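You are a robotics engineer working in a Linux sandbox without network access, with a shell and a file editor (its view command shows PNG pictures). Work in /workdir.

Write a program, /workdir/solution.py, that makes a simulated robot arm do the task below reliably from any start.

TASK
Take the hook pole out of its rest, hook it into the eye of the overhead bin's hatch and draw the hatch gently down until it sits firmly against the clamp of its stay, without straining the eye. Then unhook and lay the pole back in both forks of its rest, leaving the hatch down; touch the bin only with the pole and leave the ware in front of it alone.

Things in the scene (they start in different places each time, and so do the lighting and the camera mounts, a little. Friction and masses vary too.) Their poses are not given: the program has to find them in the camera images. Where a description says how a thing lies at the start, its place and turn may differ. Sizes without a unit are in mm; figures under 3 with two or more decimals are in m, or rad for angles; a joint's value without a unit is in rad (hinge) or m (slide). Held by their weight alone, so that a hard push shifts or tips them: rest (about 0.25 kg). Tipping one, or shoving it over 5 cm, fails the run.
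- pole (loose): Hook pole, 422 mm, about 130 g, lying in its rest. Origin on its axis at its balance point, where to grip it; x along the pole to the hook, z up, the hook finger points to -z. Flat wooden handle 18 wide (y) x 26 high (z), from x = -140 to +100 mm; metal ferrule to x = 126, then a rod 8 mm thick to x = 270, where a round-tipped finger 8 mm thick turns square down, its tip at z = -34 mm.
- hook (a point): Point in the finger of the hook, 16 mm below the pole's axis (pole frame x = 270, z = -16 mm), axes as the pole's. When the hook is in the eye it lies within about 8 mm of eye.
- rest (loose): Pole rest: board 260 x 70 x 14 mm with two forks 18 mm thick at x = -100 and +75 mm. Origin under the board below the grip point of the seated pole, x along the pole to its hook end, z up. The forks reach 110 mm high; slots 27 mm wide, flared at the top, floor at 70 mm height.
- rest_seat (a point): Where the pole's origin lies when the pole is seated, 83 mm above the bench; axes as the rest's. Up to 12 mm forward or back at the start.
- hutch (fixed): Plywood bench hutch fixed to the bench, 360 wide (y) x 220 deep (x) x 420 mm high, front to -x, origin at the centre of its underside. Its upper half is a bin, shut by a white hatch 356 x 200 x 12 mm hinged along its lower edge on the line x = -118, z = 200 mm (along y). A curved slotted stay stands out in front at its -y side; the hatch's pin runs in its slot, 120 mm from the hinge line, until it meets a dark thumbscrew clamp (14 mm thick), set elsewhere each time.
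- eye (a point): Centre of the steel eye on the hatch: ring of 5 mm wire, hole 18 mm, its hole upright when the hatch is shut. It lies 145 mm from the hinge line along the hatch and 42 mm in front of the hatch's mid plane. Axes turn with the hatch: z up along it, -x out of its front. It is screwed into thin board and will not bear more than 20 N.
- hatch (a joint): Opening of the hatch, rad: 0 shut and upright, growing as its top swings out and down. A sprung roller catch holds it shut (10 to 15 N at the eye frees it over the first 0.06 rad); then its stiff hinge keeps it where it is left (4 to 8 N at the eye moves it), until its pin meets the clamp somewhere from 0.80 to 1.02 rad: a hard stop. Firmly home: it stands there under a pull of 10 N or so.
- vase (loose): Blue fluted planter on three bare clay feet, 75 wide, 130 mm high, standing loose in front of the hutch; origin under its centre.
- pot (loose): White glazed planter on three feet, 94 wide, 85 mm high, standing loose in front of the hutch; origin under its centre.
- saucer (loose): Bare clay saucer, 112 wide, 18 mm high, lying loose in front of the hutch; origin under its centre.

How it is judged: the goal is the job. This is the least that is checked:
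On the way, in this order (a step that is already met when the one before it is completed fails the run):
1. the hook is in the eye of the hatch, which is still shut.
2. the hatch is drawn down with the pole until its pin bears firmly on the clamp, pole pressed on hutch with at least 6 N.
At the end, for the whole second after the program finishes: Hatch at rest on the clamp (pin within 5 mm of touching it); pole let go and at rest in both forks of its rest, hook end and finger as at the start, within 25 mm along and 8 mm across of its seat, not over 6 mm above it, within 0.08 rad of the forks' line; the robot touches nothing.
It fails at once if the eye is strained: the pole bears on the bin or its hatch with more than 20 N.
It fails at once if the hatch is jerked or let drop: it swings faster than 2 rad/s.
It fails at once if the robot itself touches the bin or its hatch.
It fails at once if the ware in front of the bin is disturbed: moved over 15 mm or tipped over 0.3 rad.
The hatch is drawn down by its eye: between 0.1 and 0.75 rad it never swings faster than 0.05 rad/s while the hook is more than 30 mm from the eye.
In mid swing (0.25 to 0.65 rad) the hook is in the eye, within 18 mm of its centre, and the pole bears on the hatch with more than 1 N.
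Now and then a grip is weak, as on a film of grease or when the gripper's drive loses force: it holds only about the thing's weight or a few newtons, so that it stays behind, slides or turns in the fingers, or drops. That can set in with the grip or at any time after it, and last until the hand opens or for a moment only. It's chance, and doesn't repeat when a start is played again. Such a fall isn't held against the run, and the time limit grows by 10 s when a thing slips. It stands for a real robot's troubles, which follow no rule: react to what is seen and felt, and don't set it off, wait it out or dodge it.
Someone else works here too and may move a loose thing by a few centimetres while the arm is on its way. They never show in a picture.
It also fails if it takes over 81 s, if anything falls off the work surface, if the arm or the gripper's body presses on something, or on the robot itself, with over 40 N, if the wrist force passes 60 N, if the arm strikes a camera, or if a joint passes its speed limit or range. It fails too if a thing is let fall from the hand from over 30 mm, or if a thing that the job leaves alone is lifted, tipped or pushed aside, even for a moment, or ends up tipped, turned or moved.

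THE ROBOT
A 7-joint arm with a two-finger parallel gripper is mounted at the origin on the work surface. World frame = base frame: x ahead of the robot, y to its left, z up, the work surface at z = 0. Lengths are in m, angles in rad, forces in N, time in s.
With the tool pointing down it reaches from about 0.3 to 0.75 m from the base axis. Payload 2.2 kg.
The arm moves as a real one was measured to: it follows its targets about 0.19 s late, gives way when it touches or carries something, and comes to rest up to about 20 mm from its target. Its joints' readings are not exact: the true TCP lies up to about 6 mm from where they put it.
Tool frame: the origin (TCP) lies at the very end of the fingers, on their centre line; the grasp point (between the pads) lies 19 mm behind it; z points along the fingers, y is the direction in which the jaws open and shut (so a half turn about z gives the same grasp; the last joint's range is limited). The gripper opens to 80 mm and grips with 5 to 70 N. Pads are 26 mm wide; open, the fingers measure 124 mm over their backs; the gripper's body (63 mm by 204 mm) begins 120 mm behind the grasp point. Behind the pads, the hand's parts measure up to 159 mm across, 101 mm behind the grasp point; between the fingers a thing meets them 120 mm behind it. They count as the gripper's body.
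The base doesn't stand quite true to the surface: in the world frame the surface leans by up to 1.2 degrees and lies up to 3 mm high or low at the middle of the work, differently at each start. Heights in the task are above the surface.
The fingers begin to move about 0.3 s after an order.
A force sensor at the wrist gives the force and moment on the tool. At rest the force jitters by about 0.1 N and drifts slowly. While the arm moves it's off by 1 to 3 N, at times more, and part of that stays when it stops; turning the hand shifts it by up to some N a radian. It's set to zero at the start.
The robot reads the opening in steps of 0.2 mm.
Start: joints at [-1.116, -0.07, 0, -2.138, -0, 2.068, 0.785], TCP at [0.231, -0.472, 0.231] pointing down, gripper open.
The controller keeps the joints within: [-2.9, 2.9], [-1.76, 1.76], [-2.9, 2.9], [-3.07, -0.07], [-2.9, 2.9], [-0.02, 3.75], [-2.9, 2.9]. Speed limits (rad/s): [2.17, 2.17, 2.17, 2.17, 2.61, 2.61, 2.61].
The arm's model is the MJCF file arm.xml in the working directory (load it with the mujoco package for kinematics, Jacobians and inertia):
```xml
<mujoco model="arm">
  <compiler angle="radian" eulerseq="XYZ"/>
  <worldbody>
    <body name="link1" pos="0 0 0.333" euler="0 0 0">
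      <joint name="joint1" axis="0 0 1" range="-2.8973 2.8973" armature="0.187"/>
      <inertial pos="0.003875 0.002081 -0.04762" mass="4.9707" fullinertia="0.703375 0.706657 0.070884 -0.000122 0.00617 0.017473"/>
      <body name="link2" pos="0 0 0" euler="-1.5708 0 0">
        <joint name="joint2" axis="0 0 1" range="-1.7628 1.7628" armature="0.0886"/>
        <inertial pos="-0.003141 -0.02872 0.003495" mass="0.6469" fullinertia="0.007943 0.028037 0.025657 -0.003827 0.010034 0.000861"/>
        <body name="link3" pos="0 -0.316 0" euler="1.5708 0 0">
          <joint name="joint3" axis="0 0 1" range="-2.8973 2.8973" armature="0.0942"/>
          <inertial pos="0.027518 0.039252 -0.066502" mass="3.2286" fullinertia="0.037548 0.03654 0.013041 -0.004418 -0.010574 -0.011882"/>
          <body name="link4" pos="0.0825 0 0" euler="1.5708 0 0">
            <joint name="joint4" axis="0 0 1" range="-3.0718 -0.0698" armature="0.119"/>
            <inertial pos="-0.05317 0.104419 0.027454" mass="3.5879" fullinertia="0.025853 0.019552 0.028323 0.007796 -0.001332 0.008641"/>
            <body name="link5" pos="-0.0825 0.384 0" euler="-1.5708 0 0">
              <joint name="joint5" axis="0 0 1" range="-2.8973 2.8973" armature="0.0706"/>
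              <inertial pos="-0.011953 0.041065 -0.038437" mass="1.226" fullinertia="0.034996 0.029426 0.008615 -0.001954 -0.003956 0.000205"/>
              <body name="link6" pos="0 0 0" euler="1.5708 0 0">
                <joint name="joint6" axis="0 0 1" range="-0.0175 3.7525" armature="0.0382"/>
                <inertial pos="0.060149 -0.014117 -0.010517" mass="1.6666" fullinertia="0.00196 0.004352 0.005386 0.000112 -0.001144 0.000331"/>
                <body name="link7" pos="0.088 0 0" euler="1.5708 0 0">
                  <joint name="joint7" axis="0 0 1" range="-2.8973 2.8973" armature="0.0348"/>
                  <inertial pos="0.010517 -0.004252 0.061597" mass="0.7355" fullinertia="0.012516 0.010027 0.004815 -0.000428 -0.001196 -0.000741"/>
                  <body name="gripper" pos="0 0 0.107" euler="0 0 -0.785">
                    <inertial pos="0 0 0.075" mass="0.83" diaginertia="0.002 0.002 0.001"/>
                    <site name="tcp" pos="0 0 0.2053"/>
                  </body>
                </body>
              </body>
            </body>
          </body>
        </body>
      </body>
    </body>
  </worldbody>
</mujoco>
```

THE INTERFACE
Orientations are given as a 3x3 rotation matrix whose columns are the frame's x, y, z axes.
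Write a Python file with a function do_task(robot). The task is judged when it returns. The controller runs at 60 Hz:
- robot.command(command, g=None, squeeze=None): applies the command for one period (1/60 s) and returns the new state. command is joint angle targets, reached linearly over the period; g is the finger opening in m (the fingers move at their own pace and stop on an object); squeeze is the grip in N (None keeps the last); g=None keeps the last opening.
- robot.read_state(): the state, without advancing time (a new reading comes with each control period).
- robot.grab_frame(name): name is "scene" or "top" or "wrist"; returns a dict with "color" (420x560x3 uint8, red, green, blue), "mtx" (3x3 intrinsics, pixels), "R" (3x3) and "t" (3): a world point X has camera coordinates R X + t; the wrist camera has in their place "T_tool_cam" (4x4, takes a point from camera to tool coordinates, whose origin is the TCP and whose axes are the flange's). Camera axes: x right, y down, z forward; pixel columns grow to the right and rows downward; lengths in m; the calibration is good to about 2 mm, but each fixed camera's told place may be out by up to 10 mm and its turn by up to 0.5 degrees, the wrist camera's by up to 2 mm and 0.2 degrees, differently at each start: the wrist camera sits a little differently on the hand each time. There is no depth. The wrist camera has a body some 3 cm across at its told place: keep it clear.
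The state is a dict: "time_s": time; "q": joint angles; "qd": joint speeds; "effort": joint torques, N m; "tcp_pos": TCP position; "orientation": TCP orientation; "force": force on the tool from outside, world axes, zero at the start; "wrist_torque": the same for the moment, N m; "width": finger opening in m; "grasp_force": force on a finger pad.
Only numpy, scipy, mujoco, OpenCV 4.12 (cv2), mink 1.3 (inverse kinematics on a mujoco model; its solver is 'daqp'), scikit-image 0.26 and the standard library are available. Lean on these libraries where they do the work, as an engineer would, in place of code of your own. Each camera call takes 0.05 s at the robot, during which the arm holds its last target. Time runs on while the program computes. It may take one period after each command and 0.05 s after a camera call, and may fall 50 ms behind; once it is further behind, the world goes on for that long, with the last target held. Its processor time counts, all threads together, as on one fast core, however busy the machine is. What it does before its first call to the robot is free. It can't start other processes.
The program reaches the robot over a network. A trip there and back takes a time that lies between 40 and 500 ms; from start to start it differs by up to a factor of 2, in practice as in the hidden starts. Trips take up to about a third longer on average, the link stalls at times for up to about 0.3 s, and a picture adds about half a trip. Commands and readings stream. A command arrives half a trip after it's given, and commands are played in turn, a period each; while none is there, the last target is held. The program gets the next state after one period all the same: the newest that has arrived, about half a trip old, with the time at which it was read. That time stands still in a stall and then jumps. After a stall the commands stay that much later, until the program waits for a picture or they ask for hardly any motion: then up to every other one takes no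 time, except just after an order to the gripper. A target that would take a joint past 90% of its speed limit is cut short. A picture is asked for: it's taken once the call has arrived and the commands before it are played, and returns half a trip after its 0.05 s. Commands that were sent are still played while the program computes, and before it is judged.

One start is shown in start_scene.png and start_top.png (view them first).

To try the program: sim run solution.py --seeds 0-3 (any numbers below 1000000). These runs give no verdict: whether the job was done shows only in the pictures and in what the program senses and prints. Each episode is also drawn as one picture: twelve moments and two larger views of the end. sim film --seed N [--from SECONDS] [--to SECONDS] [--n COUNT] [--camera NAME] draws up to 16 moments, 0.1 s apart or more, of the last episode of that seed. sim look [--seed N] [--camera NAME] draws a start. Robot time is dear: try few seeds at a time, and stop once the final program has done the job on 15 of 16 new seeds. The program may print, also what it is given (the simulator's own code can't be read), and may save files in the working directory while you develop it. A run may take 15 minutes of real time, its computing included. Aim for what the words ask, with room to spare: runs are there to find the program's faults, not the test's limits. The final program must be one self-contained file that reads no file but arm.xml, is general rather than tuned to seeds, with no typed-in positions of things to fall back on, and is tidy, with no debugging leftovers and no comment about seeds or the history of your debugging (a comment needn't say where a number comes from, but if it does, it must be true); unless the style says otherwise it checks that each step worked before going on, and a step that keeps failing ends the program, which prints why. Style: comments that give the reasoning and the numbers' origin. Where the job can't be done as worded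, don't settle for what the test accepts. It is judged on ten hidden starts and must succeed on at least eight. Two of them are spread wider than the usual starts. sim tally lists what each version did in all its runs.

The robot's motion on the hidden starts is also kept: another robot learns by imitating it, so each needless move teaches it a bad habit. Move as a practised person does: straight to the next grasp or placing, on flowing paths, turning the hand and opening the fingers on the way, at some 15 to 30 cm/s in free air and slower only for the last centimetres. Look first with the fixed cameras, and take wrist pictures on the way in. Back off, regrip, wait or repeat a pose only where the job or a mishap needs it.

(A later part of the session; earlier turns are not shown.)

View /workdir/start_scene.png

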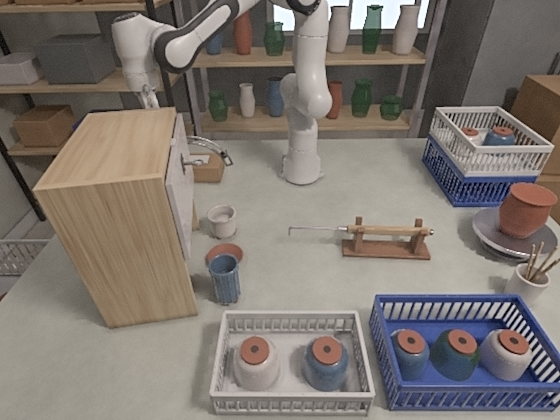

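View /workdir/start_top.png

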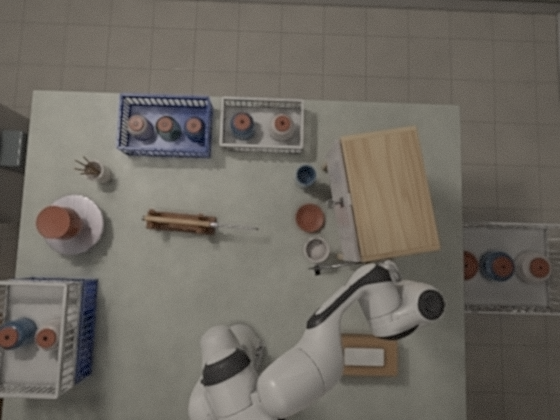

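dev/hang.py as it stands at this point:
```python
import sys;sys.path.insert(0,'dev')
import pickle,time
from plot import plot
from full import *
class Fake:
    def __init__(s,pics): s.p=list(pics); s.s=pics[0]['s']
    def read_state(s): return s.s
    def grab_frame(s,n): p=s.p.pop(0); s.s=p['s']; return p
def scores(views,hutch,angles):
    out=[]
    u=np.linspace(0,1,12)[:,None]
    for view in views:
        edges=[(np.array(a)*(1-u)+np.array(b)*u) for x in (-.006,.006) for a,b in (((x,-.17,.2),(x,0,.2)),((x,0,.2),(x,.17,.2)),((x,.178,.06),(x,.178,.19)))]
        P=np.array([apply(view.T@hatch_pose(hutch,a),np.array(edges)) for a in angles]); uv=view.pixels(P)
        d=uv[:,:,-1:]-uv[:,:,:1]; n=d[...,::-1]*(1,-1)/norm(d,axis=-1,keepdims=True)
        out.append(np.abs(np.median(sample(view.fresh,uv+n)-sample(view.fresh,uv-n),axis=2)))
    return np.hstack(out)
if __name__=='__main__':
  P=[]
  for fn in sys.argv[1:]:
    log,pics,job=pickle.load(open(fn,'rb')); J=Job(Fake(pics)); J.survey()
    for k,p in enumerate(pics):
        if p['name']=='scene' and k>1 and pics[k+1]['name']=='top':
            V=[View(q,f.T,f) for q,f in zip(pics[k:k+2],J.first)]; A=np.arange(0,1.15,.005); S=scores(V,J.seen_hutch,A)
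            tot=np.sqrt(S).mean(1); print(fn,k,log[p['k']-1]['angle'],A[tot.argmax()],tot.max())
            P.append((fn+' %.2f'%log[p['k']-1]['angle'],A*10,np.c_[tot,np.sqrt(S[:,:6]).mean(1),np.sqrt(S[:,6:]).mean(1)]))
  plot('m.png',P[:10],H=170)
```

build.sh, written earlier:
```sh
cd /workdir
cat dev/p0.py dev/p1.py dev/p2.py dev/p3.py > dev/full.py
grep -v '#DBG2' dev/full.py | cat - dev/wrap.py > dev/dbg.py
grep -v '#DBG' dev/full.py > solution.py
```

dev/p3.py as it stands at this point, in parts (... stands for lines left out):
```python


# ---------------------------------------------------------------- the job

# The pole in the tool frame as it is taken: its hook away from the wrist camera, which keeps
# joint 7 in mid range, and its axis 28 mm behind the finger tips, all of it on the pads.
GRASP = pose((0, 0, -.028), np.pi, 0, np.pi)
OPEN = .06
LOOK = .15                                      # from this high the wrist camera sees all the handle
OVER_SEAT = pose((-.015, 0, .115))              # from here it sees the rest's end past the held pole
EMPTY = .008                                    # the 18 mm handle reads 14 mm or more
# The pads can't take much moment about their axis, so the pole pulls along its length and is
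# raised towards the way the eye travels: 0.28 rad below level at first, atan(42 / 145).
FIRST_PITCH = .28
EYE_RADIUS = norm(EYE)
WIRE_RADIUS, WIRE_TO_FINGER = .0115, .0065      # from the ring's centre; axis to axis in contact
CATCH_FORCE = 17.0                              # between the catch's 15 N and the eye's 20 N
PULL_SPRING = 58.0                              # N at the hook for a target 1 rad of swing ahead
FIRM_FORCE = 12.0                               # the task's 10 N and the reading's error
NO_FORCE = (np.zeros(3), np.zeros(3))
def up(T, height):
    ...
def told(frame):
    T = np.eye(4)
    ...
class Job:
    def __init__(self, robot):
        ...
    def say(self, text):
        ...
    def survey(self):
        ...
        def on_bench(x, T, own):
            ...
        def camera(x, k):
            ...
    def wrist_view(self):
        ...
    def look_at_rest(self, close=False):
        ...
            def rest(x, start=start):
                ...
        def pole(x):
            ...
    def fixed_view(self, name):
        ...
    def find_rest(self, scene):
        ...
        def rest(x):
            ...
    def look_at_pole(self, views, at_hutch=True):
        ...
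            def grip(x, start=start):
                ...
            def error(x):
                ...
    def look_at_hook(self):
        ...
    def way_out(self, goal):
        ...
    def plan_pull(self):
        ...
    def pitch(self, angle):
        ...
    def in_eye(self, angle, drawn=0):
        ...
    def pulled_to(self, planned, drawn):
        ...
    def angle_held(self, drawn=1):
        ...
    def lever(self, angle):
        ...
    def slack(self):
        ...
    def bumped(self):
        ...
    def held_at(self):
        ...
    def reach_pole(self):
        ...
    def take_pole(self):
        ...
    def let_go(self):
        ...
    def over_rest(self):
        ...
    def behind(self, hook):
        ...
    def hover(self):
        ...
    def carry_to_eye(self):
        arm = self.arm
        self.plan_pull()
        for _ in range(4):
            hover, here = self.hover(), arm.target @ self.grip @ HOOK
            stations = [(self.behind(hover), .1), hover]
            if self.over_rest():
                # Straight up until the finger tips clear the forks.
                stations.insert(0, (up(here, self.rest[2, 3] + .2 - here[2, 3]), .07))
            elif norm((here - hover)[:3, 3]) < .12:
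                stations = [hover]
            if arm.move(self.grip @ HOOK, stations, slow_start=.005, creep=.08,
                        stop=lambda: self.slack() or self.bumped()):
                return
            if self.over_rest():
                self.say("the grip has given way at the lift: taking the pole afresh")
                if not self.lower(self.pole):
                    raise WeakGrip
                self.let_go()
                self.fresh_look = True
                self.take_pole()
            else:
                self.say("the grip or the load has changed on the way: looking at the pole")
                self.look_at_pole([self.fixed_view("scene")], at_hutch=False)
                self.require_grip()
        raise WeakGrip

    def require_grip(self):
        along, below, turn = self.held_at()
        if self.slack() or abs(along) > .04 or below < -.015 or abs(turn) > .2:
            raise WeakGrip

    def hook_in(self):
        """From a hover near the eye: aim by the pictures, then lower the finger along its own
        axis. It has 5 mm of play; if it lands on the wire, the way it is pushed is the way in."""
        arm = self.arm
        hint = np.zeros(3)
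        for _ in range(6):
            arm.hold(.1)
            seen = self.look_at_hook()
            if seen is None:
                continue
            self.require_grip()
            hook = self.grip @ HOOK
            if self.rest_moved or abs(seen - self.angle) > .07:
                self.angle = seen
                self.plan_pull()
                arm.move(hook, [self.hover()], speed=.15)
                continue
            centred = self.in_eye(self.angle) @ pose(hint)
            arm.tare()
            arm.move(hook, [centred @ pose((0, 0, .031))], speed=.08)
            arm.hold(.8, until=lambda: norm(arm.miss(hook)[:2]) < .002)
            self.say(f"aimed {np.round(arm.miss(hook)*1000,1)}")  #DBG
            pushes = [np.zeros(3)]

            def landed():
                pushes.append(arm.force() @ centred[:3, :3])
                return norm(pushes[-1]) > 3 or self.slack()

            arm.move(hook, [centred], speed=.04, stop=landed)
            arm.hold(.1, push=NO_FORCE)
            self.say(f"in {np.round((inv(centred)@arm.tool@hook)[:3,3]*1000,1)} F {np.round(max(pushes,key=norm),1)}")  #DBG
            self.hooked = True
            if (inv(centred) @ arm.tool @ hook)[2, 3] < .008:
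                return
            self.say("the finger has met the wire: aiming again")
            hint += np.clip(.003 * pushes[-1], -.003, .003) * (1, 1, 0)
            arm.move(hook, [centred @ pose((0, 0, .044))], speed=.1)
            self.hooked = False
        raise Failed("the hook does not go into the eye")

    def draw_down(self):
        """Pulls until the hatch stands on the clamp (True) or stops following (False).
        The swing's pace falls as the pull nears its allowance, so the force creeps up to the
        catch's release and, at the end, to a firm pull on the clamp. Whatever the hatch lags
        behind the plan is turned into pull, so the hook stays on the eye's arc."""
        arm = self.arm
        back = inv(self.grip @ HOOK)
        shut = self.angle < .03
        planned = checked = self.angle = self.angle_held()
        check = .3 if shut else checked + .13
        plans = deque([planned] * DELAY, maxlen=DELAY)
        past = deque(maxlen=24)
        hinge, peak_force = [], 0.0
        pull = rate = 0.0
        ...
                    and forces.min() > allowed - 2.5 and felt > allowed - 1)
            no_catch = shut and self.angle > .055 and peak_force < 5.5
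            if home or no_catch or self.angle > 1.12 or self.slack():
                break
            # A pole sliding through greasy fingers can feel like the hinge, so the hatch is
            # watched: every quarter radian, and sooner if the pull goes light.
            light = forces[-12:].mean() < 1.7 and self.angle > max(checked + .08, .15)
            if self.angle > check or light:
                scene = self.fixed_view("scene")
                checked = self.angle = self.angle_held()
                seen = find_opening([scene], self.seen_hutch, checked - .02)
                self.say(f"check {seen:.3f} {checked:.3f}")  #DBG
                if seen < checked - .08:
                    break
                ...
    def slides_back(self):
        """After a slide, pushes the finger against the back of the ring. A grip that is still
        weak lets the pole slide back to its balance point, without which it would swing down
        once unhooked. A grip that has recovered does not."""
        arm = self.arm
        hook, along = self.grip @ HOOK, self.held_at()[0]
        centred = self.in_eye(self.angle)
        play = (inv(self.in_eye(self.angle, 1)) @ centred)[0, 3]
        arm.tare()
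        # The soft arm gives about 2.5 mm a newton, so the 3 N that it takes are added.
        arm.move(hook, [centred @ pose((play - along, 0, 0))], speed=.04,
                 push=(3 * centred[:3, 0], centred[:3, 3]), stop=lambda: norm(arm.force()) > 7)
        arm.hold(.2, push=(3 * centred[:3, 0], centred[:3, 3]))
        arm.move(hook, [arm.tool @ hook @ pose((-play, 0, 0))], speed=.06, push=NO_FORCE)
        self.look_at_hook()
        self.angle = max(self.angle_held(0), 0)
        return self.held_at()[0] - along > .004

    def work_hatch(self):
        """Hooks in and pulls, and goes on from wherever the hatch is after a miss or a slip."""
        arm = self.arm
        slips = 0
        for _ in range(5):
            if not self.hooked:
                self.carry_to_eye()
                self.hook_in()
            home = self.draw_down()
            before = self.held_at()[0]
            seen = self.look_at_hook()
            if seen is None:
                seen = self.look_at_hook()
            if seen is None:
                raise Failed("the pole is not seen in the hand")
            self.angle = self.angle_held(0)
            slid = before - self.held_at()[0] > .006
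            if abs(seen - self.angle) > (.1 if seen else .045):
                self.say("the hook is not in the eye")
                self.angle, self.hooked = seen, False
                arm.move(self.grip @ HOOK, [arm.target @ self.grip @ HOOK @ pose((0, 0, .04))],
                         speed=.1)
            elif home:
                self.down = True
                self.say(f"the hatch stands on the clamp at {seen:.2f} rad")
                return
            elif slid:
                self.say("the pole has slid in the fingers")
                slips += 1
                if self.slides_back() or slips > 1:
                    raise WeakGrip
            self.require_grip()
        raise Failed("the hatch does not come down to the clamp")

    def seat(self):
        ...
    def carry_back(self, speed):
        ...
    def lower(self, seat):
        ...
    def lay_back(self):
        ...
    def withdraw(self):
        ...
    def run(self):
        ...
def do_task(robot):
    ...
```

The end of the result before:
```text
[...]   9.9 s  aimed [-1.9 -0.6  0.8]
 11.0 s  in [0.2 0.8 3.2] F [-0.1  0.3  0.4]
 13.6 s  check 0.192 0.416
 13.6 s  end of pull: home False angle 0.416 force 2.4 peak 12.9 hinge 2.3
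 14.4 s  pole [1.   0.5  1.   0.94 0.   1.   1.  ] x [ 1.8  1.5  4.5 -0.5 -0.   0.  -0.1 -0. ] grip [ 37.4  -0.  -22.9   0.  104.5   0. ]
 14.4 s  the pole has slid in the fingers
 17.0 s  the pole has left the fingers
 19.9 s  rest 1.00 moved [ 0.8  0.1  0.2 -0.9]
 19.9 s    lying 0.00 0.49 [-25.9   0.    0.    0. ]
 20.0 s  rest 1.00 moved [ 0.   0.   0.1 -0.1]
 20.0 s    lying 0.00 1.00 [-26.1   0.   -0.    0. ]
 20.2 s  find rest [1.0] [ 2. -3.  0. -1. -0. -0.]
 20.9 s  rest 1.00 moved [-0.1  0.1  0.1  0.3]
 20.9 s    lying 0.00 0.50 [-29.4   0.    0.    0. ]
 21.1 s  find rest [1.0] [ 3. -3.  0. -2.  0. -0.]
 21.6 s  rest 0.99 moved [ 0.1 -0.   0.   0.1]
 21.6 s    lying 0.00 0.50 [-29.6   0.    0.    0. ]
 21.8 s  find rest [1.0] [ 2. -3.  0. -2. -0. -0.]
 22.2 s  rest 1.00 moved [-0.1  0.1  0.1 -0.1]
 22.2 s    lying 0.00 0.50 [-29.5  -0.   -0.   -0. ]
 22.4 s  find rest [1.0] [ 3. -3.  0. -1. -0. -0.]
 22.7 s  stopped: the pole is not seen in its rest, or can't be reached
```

```bash
cd /workdir; python - <<'E'
def rep(s,a,b):
    assert s.count(a)==1,(s.count(a),a); return s.replace(a,b)
s=open('dev/p3.py').read()
s=rep(s,"(0, 0, -.028)","(0, 0, -.032)"); s=rep(s,"its axis 28 mm behind the finger tips, all of it on the pads.","its axis 32 mm behind the finger tips, which leaves room to slip.")
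s=rep(s,"self.rest[2, 3] + .2 -","self.rest[2, 3] + .205 -")
a=s.index('        # The soft arm gives about 2.5'); b=s.index('        self.look_at_hook()\n        self.angle = max')
s=s[:a]+'''        # The soft arm gives about 2.5 mm a newton, so the target lies 16 mm further on. The
        # move ends early by what the hand goes on during the delay.
        arm.move(hook, [centred @ pose((play - along + .016, 0, 0))], speed=.025, push=NO_FORCE,
                 stop=lambda: (norm(arm.force()) > 7
                               or (inv(centred) @ arm.tool @ hook)[0, 3] > play - along - .007))
        arm.move(hook, [arm.tool @ hook], speed=.1, push=NO_FORCE)
        arm.move(hook, [arm.tool @ hook @ pose((-play, 0, 0))], speed=.06, push=NO_FORCE)
'''+s[b:]
s=rep(s,'''        self.look_at_hook()
        self.angle = max(self.angle_held(0), 0)
''','''        self.angle = self.angle_held(0) if self.look_at_hook() else 0.0
''')
s=rep(s,'''            self.angle = self.angle_held(0)
            slid = before - self.held_at()[0] > .006
            if abs(seen - self.angle) > (.1 if seen else .045):''','''            held = self.angle_held(0)
            self.angle = held if seen else 0.0
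            slid = before - self.held_at()[0] > .006
            if abs(seen - held) > (.1 if seen else .045):''')
s=rep(s,"shut = self.angle < .03","shut = self.angle == 0")
s=rep(s,'''            if self.angle > check or light:''','''            faint_catch = shut and checked < .1 and self.angle > .14 and peak_force < 7
            if self.angle > check or light or faint_catch:''')
s=rep(s,"below < -.015","below < -.018")
open('dev/p3.py','w').write(s)
E
sh dev/build.sh; export OMP_NUM_THREADS=1;python dev/mysim.py "[(1+i,dict(fault=f)) for i,f in enumerate([('grease',t,99,h) for t in (0,6.8,8) for h in (1.8,2.5,3.5,5)]+[('drive',t,d,h) for t,d,h in ((0.2,99,1),(0.2,99,4),(.7,99,1.6),(1.5,1,4),(5.6,.5,3),(5.6,99,3),(7,.4,1.6),(9,99,4),(12,99,2))]+[('grease',t,.6,h) for t in (2,5.8,7) for h in (1.8,3)])]" 1 | grep -E "^[0-9]" | cut -c1-200
```

```bash
cd /workdir; sim run dev/dbg.py --seeds 8-15 | grep -vE "opening|find rest|lying|aimed|grasp off|drawn|printed"
```

```text
1 {'fault': ('grease', 0, 99, 1.8)} BAD t 23.0 catch 11.5 hinge 2.7 stop 0.89 end -0.00 peak 2.2 firm 0.0 w 0.00 touch 0 knock 0.0 eye 1.2 mid 0.0 pole [ 199.   66.  -74. -182.   -0. 1571.] rest moved
2 {'fault': ('grease', 0, 99, 2.5)} OK  t 41.8 catch 10.0 hinge 4.8 stop 0.81 end 0.81 peak 14.2 firm 14.2 w 0.59 touch 0 knock 0.0 eye 0.4 mid 6.3 pole [ 1.  1. -0.  0. -0. -0.] rest moved 0 tip 0.00
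3 {'fault': ('grease', 0, 99, 3.5)} OK  t 41.1 catch 12.5 hinge 3.0 stop 0.84 end 0.84 peak 13.4 firm 13.4 w 1.02 touch 0 knock 0.0 eye 0.5 mid 6.5 pole [-4.  1. -0. -3. -0. -0.] rest moved 0 tip 0.00
4 {'fault': ('grease', 0, 99, 5)} OK  t 48.9 catch 13.3 hinge 4.4 stop 0.84 end 0.84 peak 13.8 firm 13.0 w 0.70 touch 0 knock 0.0 eye 0.5 mid 7.0 pole [-1.  1. -0. -0. -0. -0.] rest moved 0 tip 0.00
5 {'fault': ('grease', 6.8, 99, 1.8)} BAD t 22.3 catch 8.8 hinge 6.0 stop 0.81 end 0.27 peak 8.8 firm 0.0 w 0.43 touch 0 knock 0.0 eye 0.3 mid 8.7 pole [369. 100.  37. 262. 935.   0.] rest moved 0 tip
6 {'fault': ('grease', 6.8, 99, 2.5)} BAD t 25.8 catch 12.2 hinge 3.0 stop 0.87 end 0.36 peak 12.7 firm 0.0 w 0.87 touch 0 knock 0.0 eye 1.3 mid 8.8 pole [417. -31.  35. 237. 907.   0.] rest moved 0 t
7 {'fault': ('grease', 6.8, 99, 3.5)} OK  t 45.4 catch 12.9 hinge 4.2 stop 0.98 end 0.98 peak 13.5 firm 13.5 w 0.95 touch 0 knock 0.0 eye 1.1 mid 7.5 pole [-3.  2. -0. -1. -0. -0.] rest moved 0 tip 0.
8 {'fault': ('grease', 6.8, 99, 5)} OK  t 44.2 catch 9.1 hinge 4.2 stop 0.88 end 0.88 peak 13.9 firm 13.9 w 0.61 touch 0 knock 0.0 eye 0.5 mid 7.5 pole [-2. -0. -0.  1. -0.  0.] rest moved 0 tip 0.00
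9 {'fault': ('grease', 8, 99, 1.8)} BAD t 24.0 catch 8.6 hinge 4.1 stop 1.00 end 0.55 peak 18.8 firm 0.0 w 0.51 touch 0 knock 0.0 eye 0.6 mid 6.6 pole [ 376. -106.   29.   52.  809. -895.] rest moved 
10 {'fault': ('grease', 8, 99, 2.5)} BAD t 29.7 catch 10.8 hinge 5.9 stop 0.99 end 0.48 peak 11.3 firm 0.0 w 0.49 touch 0 knock 0.0 eye 0.6 mid 10.7 pole [  46.   75.  -66.  200.  -47. 1571.] rest mov
11 {'fault': ('grease', 8, 99, 3.5)} OK  t 47.5 catch 13.7 hinge 4.7 stop 0.83 end 0.83 peak 14.2 firm 12.6 w 0.94 touch 0 knock 0.0 eye 0.4 mid 8.2 pole [-3.  1. -0.  1. -0.  0.] rest moved 0 tip 0.0
12 {'fault': ('grease', 8, 99, 5)} OK  t 45.3 catch 13.4 hinge 5.5 stop 0.83 end 0.83 peak 13.9 firm 11.9 w 0.80 touch 0 knock 0.0 eye 1.4 mid 7.3 pole [ 0.  2. -0.  1. -0. -0.] rest moved 0 tip 0.00
13 {'fault': ('drive', 0.2, 99, 1)} OK  t 29.1 catch 13.5 hinge 5.9 stop 0.80 end 0.80 peak 14.3 firm 14.3 w 0.64 touch 0 knock 0.0 eye 0.5 mid 7.1 pole [-3.  1. -0. -0. -0. -0.] rest moved 0 tip 0.00
14 {'fault': ('drive', 0.2, 99, 4)} OK  t 29.6 catch 11.1 hinge 4.5 stop 0.96 end 0.96 peak 12.7 firm 12.7 w 0.52 touch 0 knock 0.0 eye 0.9 mid 7.1 pole [ 1.  2. -0. -1. -0. -0.] rest moved 0 tip 0.00
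15 {'fault': ('drive', 0.7, 99, 1.6)} OK  t 33.5 catch 11.0 hinge 5.9 stop 0.88 end 0.88 peak 14.2 firm 14.2 w 0.58 touch 0 knock 0.0 eye 0.8 mid 7.4 pole [-0.  0. -0.  0. -0.  0.] rest moved 0 tip 0.
16 {'fault': ('drive', 1.5, 1, 4)} OK  t 35.3 catch 8.7 hinge 5.3 stop 0.99 end 0.99 peak 13.8 firm 13.8 w 0.49 touch 0 knock 0.0 eye 3.2 mid 6.6 pole [ 4.  1. -0.  2. -0.  0.] rest moved 0 tip 0.00
17 {'fault': ('drive', 5.6, 0.5, 3)} OK  t 29.9 catch 12.6 hinge 2.7 stop 0.93 end 0.93 peak 13.1 firm 11.1 w 0.69 touch 0 knock 0.0 eye 0.8 mid 6.5 pole [ 1.  1. -0. -1. -0. -0.] rest moved 0 tip 0.0
18 {'fault': ('drive', 5.6, 99, 3)} OK  t 41.5 catch 11.1 hinge 3.0 stop 0.93 end 0.93 peak 13.8 firm 13.8 w 0.76 touch 0 knock 0.0 eye 1.1 mid 8.1 pole [ 2.  0. -0.  1. -0.  0.] rest moved 0 tip 0.00
19 {'fault': ('drive', 7, 0.4, 1.6)} OK  t 46.9 catch 10.2 hinge 5.7 stop 0.92 end 0.92 peak 13.6 firm 13.6 w 0.58 touch 0 knock 0.0 eye 0.8 mid 8.1 pole [-3.  1. -0.  1. -0. -0.] rest moved 0 tip 0.0
20 {'fault': ('drive', 9, 99, 4)} OK  t 40.1 catch 12.3 hinge 4.1 stop 1.02 end 1.02 peak 14.3 firm 14.3 w 0.91 touch 0 knock 0.0 eye 0.5 mid 7.4 pole [ 1. -0. -0. -2. -0. -0.] rest moved 0 tip 0.00
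21 {'fault': ('drive', 12, 99, 2)} OK  t 26.1 catch 13.8 hinge 4.9 stop 0.82 end 0.82 peak 13.9 firm 12.7 w 0.69 touch 0 knock 0.0 eye 0.9 mid 8.1 pole [ 0.  1. -0. -2. -0. -0.] rest moved 0 tip 0.00
22 {'fault': ('grease', 2, 0.6, 1.8)} OK  t 27.0 catch 8.8 hinge 4.5 stop 0.98 end 0.98 peak 13.1 firm 13.1 w 0.57 touch 0 knock 0.0 eye 1.0 mid 7.7 pole [ 2.  2. -0.  0. -0. -0.] rest moved 0 tip 0.0
23 {'fault': ('grease', 2, 0.6, 3)} OK  t 25.5 catch 12.4 hinge 4.2 stop 0.85 end 0.85 peak 12.9 firm 12.7 w 0.75 touch 0 knock 0.0 eye 0.6 mid 7.5 pole [ 2.  1. -0.  1. -0.  0.] rest moved 0 tip 0.00
24 {'fault': ('grease', 5.8, 0.6, 1.8)} BAD t 49.0 catch 12.6 hinge 5.4 stop 0.82 end 0.82 peak 20.7 firm 12.5 w 1.49 touch 0 knock 0.0 eye 1.0 mid 7.9 pole [ 1.  2. -0.  3. -0.  0.] rest moved 0 tip 
25 {'fault': ('grease', 5.8, 0.6, 3)} OK  t 33.2 catch 9.2 hinge 3.4 stop 0.97 end 0.97 peak 15.4 firm 12.2 w 1.64 touch 0 knock 0.0 eye 0.5 mid 8.3 pole [-0.  0. -0.  0. -0. -0.] rest moved 0 tip 0.0
26 {'fault': ('grease', 7, 0.6, 1.8)} OK  t 44.3 catch 11.5 hinge 3.2 stop 0.84 end 0.84 peak 13.9 firm 13.9 w 0.87 touch 0 knock 0.0 eye 0.7 mid 9.0 pole [ 0.  1. -0.  1. -0.  0.] rest moved 0 tip 0.
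27 {'fault': ('grease', 7, 0.6, 3)} OK  t 32.0 catch 10.1 hinge 5.8 stop 0.84 end 0.84 peak 16.7 firm 13.5 w 0.61 touch 0 knock 0.0 eye 1.0 mid 10.4 pole [-3.  2. -0. -1. -0. -0.] rest moved 0 tip 0.0
```

```text
seed 8: ran (27.0 s, 0.24 s of it while the program computed)
  peaks (forces smoothed over 0.04 s; joint_speed as a share of its limit): {'wrist_N': 13.05, 'joint_speed': 0.37}
      0.3 s  way [-0.12  0.    0.  ] gap 0.069 0.054
      4.5 s  rest 1.00 moved [-0.5  0.2 -0.2 -2.6]
      6.0 s  rest 0.96 moved [-2.1 -1.6 -0.3 -0.2]
      6.9 s  pull turn -0.05 pitch 0.5 gap 0.047
      9.8 s  pole [1.   1.   1.   0.42 0.5  1.   1.  ] x [-0.2 -0.5 -3.4  2.4 -0.1 -1.3 -1.5  0. ] grip [-1.7  0.  -1.9  0.  -4.   0. ]
     11.5 s  in [ 0.3 -0.6  7. ] F [ 0.1  0.3 -1.3]
     14.2 s  check 0.352 0.381
     15.8 s  check 0.704 0.735
     17.2 s  check 1.040 1.038
     18.5 s  end of pull: home True angle 1.045 force 11.3 peak 11.5 hinge 2.8
     19.4 s  pole [0.9 1.  1.  0.4 0.5 1.  0. ] x [ 0.5  0.4 -5.6 -0.7  0.   0.1 -0.4  0. ] grip [-1.2  0.  -1.4  0.  -9.6  0. ]
     19.4 s  the hatch stands on the clamp at 1.05 rad
     22.0 s  pole [0.86 1.   1.   1.  ] x [ 0.6 -0.3  6.7 -2.  -2.  -0.9  0.3 -0. ] grip [-0.6  0.  -1.8  0.  -2.9  0. ]
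     22.1 s  rest 1.00 moved [ 1.5  2.  -0.1  2. ]
     23.6 s  laid [-0.9  0.6 -0.3  1.6 -2.1  2.9] F [-0.4  0.   2.3]
     25.6 s  rest 1.00 moved [ 2.3  2.1  0.4 -0.4]
     25.6 s  done: the hatch is down and the pole lies in its rest
    /workdir/data/run_224451169.pkl
seed 9: ran (25.27 s, 0.28 s of it while the program computed)
  peaks (forces smoothed over 0.04 s; joint_speed as a share of its limit): {'wrist_N': 13.07, 'joint_speed': 0.37}
      0.2 s  way [0.01 0.19 0.07] gap 0.077 0.044
      4.0 s  rest 0.97 moved [ 4.7  9.6 -0.2  1.1]
      5.4 s  rest 0.96 moved [-1.4 -2.2 -0.3 -0.4]
      6.2 s  pull turn 0.00 pitch 0.5 gap 0.083
      9.1 s  pole [0.98 1.   0.67 0.38 0.   1.   1.  ] x [ -1.3   0.1 -17.   -3.3   3.6  -0.6   1.1   0.1] grip [ -3.   -0.   -0.3   0.  -18.3   0. ]
     10.8 s  in [ 1.7 -1.1  1.4] F [ 0.9 -0.2  0.6]
     13.2 s  check 0.344 0.352
     14.7 s  check 0.672 0.689
     17.0 s  end of pull: home True angle 0.934 force 12.7 peak 12.7 hinge 3.1
     17.7 s  pole [0.73 1.   1.   0.41 0.5  1.   1.  ] x [ 0.6  0.7 -3.3 -1.  -0.   0.1 -0.2  0. ] grip [ -2.4  -0.    0.4   0.  -21.6   0. ]
     17.7 s  the hatch stands on the clamp at 0.93 rad
     20.2 s  pole [0.85 1.   1.   1.  ] x [ 0.3  0.3 11.5 -1.  -0.5  0.9  0.5 -0.1] grip [ -2.1  -0.    0.7   0.  -10.1   0. ]
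     20.3 s  rest 1.00 moved [ 0.9  2.  -0.1  1.5]
     21.8 s  laid [-0.9  1.2  1.3  0.6 -4.   2.6] F [-2.8 -1.4  9.8]
     23.9 s  rest 0.94 moved [ 1.2  2.1  0.4 -0.7]
     23.9 s  done: the hatch is down and the pole lies in its rest
    /workdir/data/run_224447931.pkl
seed 10: ran (25.36 s, 0.22 s of it while the program computed)
  peaks (forces smoothed over 0.04 s; joint_speed as a share of its limit): {'wrist_N': 12.56, 'joint_speed': 0.39}
      0.2 s  way [-0.1   0.18  0.07] gap 0.042 0.045
      4.2 s  rest 0.98 moved [11.3  4.1  1.9  1.4]
      5.8 s  rest 0.77 moved [-2.5 -1.3 -0.6  3.9]
      6.7 s  pull turn -0.10 pitch 0.5 gap 0.040
      9.3 s  pole [0.92 1.   1.   0.36 0.5  1.   1.  ] x [ -2.3   0.2 -11.7  -1.9   6.6  -1.3  -1.1  -0.1] grip [ -5.5  -0.    0.6   0.  -10.6   0. ]
     11.0 s  in [0.2 0.3 0.4] F [ 0.3 -0.3  1.3]
     13.7 s  check 0.360 0.381
     15.2 s  check 0.680 0.707
     17.3 s  end of pull: home True angle 0.917 force 12.2 peak 12.2 hinge 3.3
     18.0 s  pole [0.72 1.   1.   0.42 0.   1.   1.  ] x [ 1.1  1.1  6.2 -0.1 -0.   0.2  0.3  0. ] grip [-4.4  0.   1.8  0.  -4.5  0. ]
     18.0 s  the hatch stands on the clamp at 0.91 rad
     20.3 s  pole [0.9 1.  1.  1. ] x [ 0.2 -0.3 -0.7 -0.7 -0.6 -0.9 -0.1  0. ] grip [-4.2  0.   1.5  0.  -5.2  0. ]
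     20.4 s  rest 0.98 moved [ 1.6  1.6  0.  -2.3]
     22.0 s  laid [-0.2  1.5  1.2 -0.4 -1.2  5.2] F [-0.2 -0.5  1.4]
     23.9 s  rest 1.00 moved [ 2.4  1.5  1.  -4.7]
     23.9 s  done: the hatch is down and the pole lies in its rest
    /workdir/data/run_224446293.pkl
seed 11: ran (26.04 s, 0.26 s of it while the program computed)
  peaks (forces smoothed over 0.04 s; joint_speed as a share of its limit): {'wrist_N': 13.75, 'joint_speed': 0.43}
      0.2 s  way [-0.12  0.03 -0.  ] gap 0.020 0.023
      4.5 s  rest 0.99 moved [ 0.7 19.1 -1.7 -1.8]
      5.9 s  rest 0.91 moved [-1.3 -2.2  0.3  0.8]
      6.7 s  pull turn 0.15 pitch 0.5 gap 0.053
      9.7 s  pole [0.98 1.   1.   0.42 0.5  0.67 0.  ] x [-0.9  0.2 -9.9 -8.5  3.3 -0.1 -0.1  0. ] grip [ -2.1   0.   -0.3   0.  -10.5   0. ]
     11.3 s  in [0.2 0.1 0. ] F [ 0.4  1.1 -1.2]
     13.7 s  check 0.312 0.328
     15.0 s  check 0.616 0.646
     15.8 s  check 0.760 0.770
     17.6 s  end of pull: home True angle 0.938 force 12.1 peak 12.1 hinge 2.7
     18.3 s  pole [0.95 1.   1.   0.48 0.5  1.   1.  ] x [ 0.9  0.7 -2.6 -0.5 -0.   0.1  0.3  0. ] grip [ -1.2   0.    0.3   0.  -13.2   0. ]
     18.3 s  the hatch stands on the clamp at 0.94 rad
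     21.0 s  pole [0.97 1.   1.   1.  ] x [ 0.4 -0.2  7.3 -4.8 -0.9 -0.7  1.2 -0.1] grip [-0.8  0.   0.1  0.  -5.8  0. ]
     21.1 s  rest 1.00 moved [ 1.   2.8 -0.1  2.9]
     22.6 s  laid [-0.4  0.8  0.7 -1.  -3.5  2.1] F [-0.7 -0.9  3. ]
     24.6 s  rest 0.97 moved [ 1.7  2.7  0.  -4.5]
     24.6 s  done: the hatch is down and the pole lies in its rest
    /workdir/data/run_224447897.pkl
seed 12: ran (25.44 s, 0.25 s of it while the program computed)
  peaks (forces smoothed over 0.04 s; joint_speed as a share of its limit): {'wrist_N': 12.49, 'joint_speed': 0.39}
      0.2 s  way [-0.04  0.21 -0.01] gap 0.045 0.045
      4.1 s  rest 0.96 moved [7.  8.6 4.1 5.5]
      5.5 s  rest 0.90 moved [-2.  -1.4 -0.4  1.5]
      6.4 s  pull turn 0.10 pitch 0.5 gap 0.046
      9.2 s  pole [1.   1.   0.67 0.22 0.5  1.   1.  ] x [ -2.   -0.9 -12.2  -4.    4.9  -4.    1.   -0.1] grip [ -3.7   0.   -2.3   0.  -10.6   0. ]
     10.9 s  in [ 0.3  0.2 -0.1] F [ 0.8  0.4 -1.1]
     13.2 s  check 0.344 0.349
     14.6 s  check 0.640 0.668
     15.9 s  check 0.984 0.994
     17.4 s  end of pull: home True angle 1.016 force 12.0 peak 12.0 hinge 3.2
     18.1 s  pole [0.84 1.   1.   0.42 0.5  1.   0.  ] x [ 1.3  1.2 11.1 -0.7  0.   0.2 -0.   0. ] grip [-2.4  0.  -1.1  0.   0.5  0. ]
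     18.1 s  the hatch stands on the clamp at 1.02 rad
     20.5 s  pole [1. 1. 1. 1.] x [ 0.1 -0.5 -3.2 -0.4 -0.1 -1.5 -0.3  0. ] grip [-2.4  0.  -1.7  0.  -2.8  0. ]
     20.6 s  rest 0.92 moved [ 1.6  1.3 -0.1 -2.1]
     22.1 s  laid [-1.1  0.6 -0.   1.7 -2.6  3.1] F [0.2 0.1 0.2]
     24.0 s  rest 0.95 moved [ 2.   1.5  0.4 -3.1]
     24.0 s  done: the hatch is down and the pole lies in its rest
    /workdir/data/run_224490449.pkl
seed 13: ran (25.76 s, 0.31 s of it while the program computed)
  peaks (forces smoothed over 0.04 s; joint_speed as a share of its limit): {'wrist_N': 13.86, 'joint_speed': 0.37}
      0.2 s  way [-0.18 -0.02  0.24] gap 0.017 0.021
      4.7 s  rest 0.98 moved [7.8 4.2 1.6 0.5]
      6.1 s  rest 0.75 moved [-4.3 -0.9 -0.   5.7]
      7.0 s  pull turn 0.00 pitch 0.5 gap 0.090
      9.8 s  pole [0.91 1.   1.   0.35 0.   1.   1.  ] x [-1.2 -0.  -4.5 -2.6  2.9 -1.   0.8 -0.1] grip [-5.4 -0.  -1.   0.  -4.3  0. ]
     11.4 s  in [0.  0.4 1.7] F [ 0.6 -0.2 -0.9]
     14.1 s  check 0.360 0.366
     15.4 s  check 0.664 0.683
     17.2 s  end of pull: home True angle 0.825 force 12.4 peak 12.4 hinge 2.8
     17.9 s  pole [0.95 1.   1.   0.39 0.5  1.   1.  ] x [ 0.6  0.8  5.5 -0.2 -0.   0.1  0.2  0. ] grip [-4.8 -0.  -0.2  0.   1.3  0. ]
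     17.9 s  the hatch stands on the clamp at 0.82 rad
     20.5 s  pole [0.77 1.   1.   1.  ] x [  0.3  -0.7 -10.9   0.8  -0.7  -1.8  -0.    0.2] grip [-4.5 -0.  -0.9  0.  -9.6  0. ]
     20.6 s  rest 1.00 moved [ 3.5  1.2 -0.2 -2.7]
     22.1 s  laid [-0.1  1.2  6.2 -0.1 -0.8  3.1] F [0.3 0.2 0.6]
     24.3 s  rest 0.97 moved [ 3.9  1.   0.5 -7.4]
     24.3 s  done: the hatch is down and the pole lies in its rest
    /workdir/data/run_224490598.pkl
seed 14: ran (26.72 s, 0.25 s of it while the program computed)
  peaks (forces smoothed over 0.04 s; joint_speed as a share of its limit): {'wrist_N': 11.98, 'joint_speed': 0.46}
      0.3 s  way [-0.13  0.14  0.07] gap 0.011 0.014
      4.3 s  rest 0.95 moved [15.  11.9 -0.1 -3.3]
      5.7 s  rest 0.77 moved [-4.1 -0.8 -0.1  3.6]
      6.6 s  pull turn 0.20 pitch 0.5 gap 0.039
      9.3 s  pole [0.98 1.   1.   0.35 0.   1.   0.  ] x [ -1.7   0.4 -16.4  -5.6   5.4  -0.2   3.7   0. ] grip [ -5.5   0.   -0.5   0.  -16.2   0. ]
     11.0 s  in [0.3 0.4 0.4] F [ 0.5  0.3 -1.4]
     13.4 s  check 0.336 0.352
     15.0 s  check 0.664 0.679
     16.7 s  check 1.000 0.993
     18.1 s  end of pull: home True angle 1.000 force 11.3 peak 11.3 hinge 3.5
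     19.0 s  pole [0.83 1.   0.67 0.36 0.5  1.   1.  ] x [-0.5  2.5 -5.8 -1.   0.3  0.2 -0.1  0. ] grip [ -6.    0.    2.    0.  -21.9   0. ]
     19.0 s  the hatch stands on the clamp at 1.02 rad
     21.4 s  pole [0.95 1.   1.   1.  ] x [ 0.4 -0.6  9.6 -1.4 -1.4 -1.6  0.8 -0.1] grip [ -5.6   0.    1.4   0.  -12.3   0. ]
     21.6 s  rest 1.00 moved [ 3.5  2.8 -0.2 14.1]
     23.3 s  laid [-0.7  0.8  2.4  0.9 -3.4  3.9] F [-1.1 -0.4  3. ]
     25.3 s  rest 0.97 moved [ 4.2  0.9  0.5 -5.7]
     25.3 s  done: the hatch is down and the pole lies in its rest
    /workdir/data/run_224493020.pkl
seed 15: ran (25.99 s, 0.26 s of it while the program computed)
  peaks (forces smoothed over 0.04 s; joint_speed as a share of its limit): {'wrist_N': 12.95, 'joint_speed': 0.45}
      0.3 s  way [-0.18  0.01  0.16] gap -0.006 -0.003
      4.6 s  rest 0.98 moved [ 7.1 10.   2.2  3.6]
      6.1 s  rest 0.71 moved [-2.5 -1.8 -0.4  1.8]
      6.9 s  pull turn -0.10 pitch 0.5 gap 0.056
     10.0 s  pole [0.98 1.   0.67 0.39 0.5  0.67 1.  ] x [ -0.9  -0.  -11.   -5.4   3.2  -0.7   0.9   0. ] grip [ -3.5   0.   -0.6   0.  -10.7   0. ]
     11.6 s  in [0.2 0.5 4.3] F [ 0.6  0.1 -0.6]
     14.2 s  check 0.336 0.368
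     15.7 s  check 0.672 0.698
     17.8 s  end of pull: home True angle 0.935 force 12.5 peak 12.5 hinge 3.3
     18.6 s  pole [0.92 1.   1.   0.42 0.   1.   1.  ] x [ 2.2  0.4 -2.9 -1.  -0.1  0.1 -0.2  0. ] grip [ -1.3   0.   -0.2   0.  -13.6   0. ]
     18.6 s  the hatch stands on the clamp at 0.93 rad
     21.0 s  pole [1. 1. 1. 1.] x [ 0.  -0.1  2.7  0.9 -0.1 -0.3 -0.9 -0. ] grip [ -1.3   0.   -0.3   0.  -10.9   0. ]
     21.1 s  rest 0.89 moved [  2.5  -1.3  -0.  -28.4]
     22.6 s  laid [-0.3  1.5  0.7 -2.3 -3.1  4.4] F [ 0.  -0.8  3.7]
     24.6 s  rest 0.98 moved [ 2.6  1.7  0.6 -2.9]
     24.6 s  done: the hatch is down and the pole lies in its rest
    /workdir/data/run_224496814.pkl
8 run
```

```bash
cd /workdir; cat > dev/t7.py <<'E'
from hang import *
P=[]
for fn,a,b in (('224496814',0,2.2),('224030591',0,2.2),('224493020',0,2.2),('224447931',20.3,23)):
    log,pics,job=pickle.load(open(f'data/run_{fn}.pkl','rb')); g=lambda k:np.array([l[k] for l in log]); t=g('time_s'); m=(t>a)&(t<b)
    H=inv(job['seen_hutch'])
    if a==0:
        y=np.array([apply(H,l['tcp_pos']+l['orientation']@[0,-.102,-.15])[1] for l in log])
        P+=[(fn+' body y',t[m],(y[m]-y[0])*1e3),('F, 10M',t[m],np.c_[g('force')[m],10*g('wrist_torque')[m]])]
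    else: P+=[('z',t[m],np.c_[g('tcp_pos')[m,2],g('target')[m,2,3]]),('F',t[m],g('F')[m])]
plot('m.png',P,W=1200,H=170)
log,pics,job=pickle.load(open('data/run_224496814.pkl','rb'))
cv2.imwrite('m2.png',np.hstack([p['color'] for p in pics if p['name']=='wrist'])[...,::-1])
E
python dev/t7.py
```

View /workdir/m.png

View /workdir/m2.png

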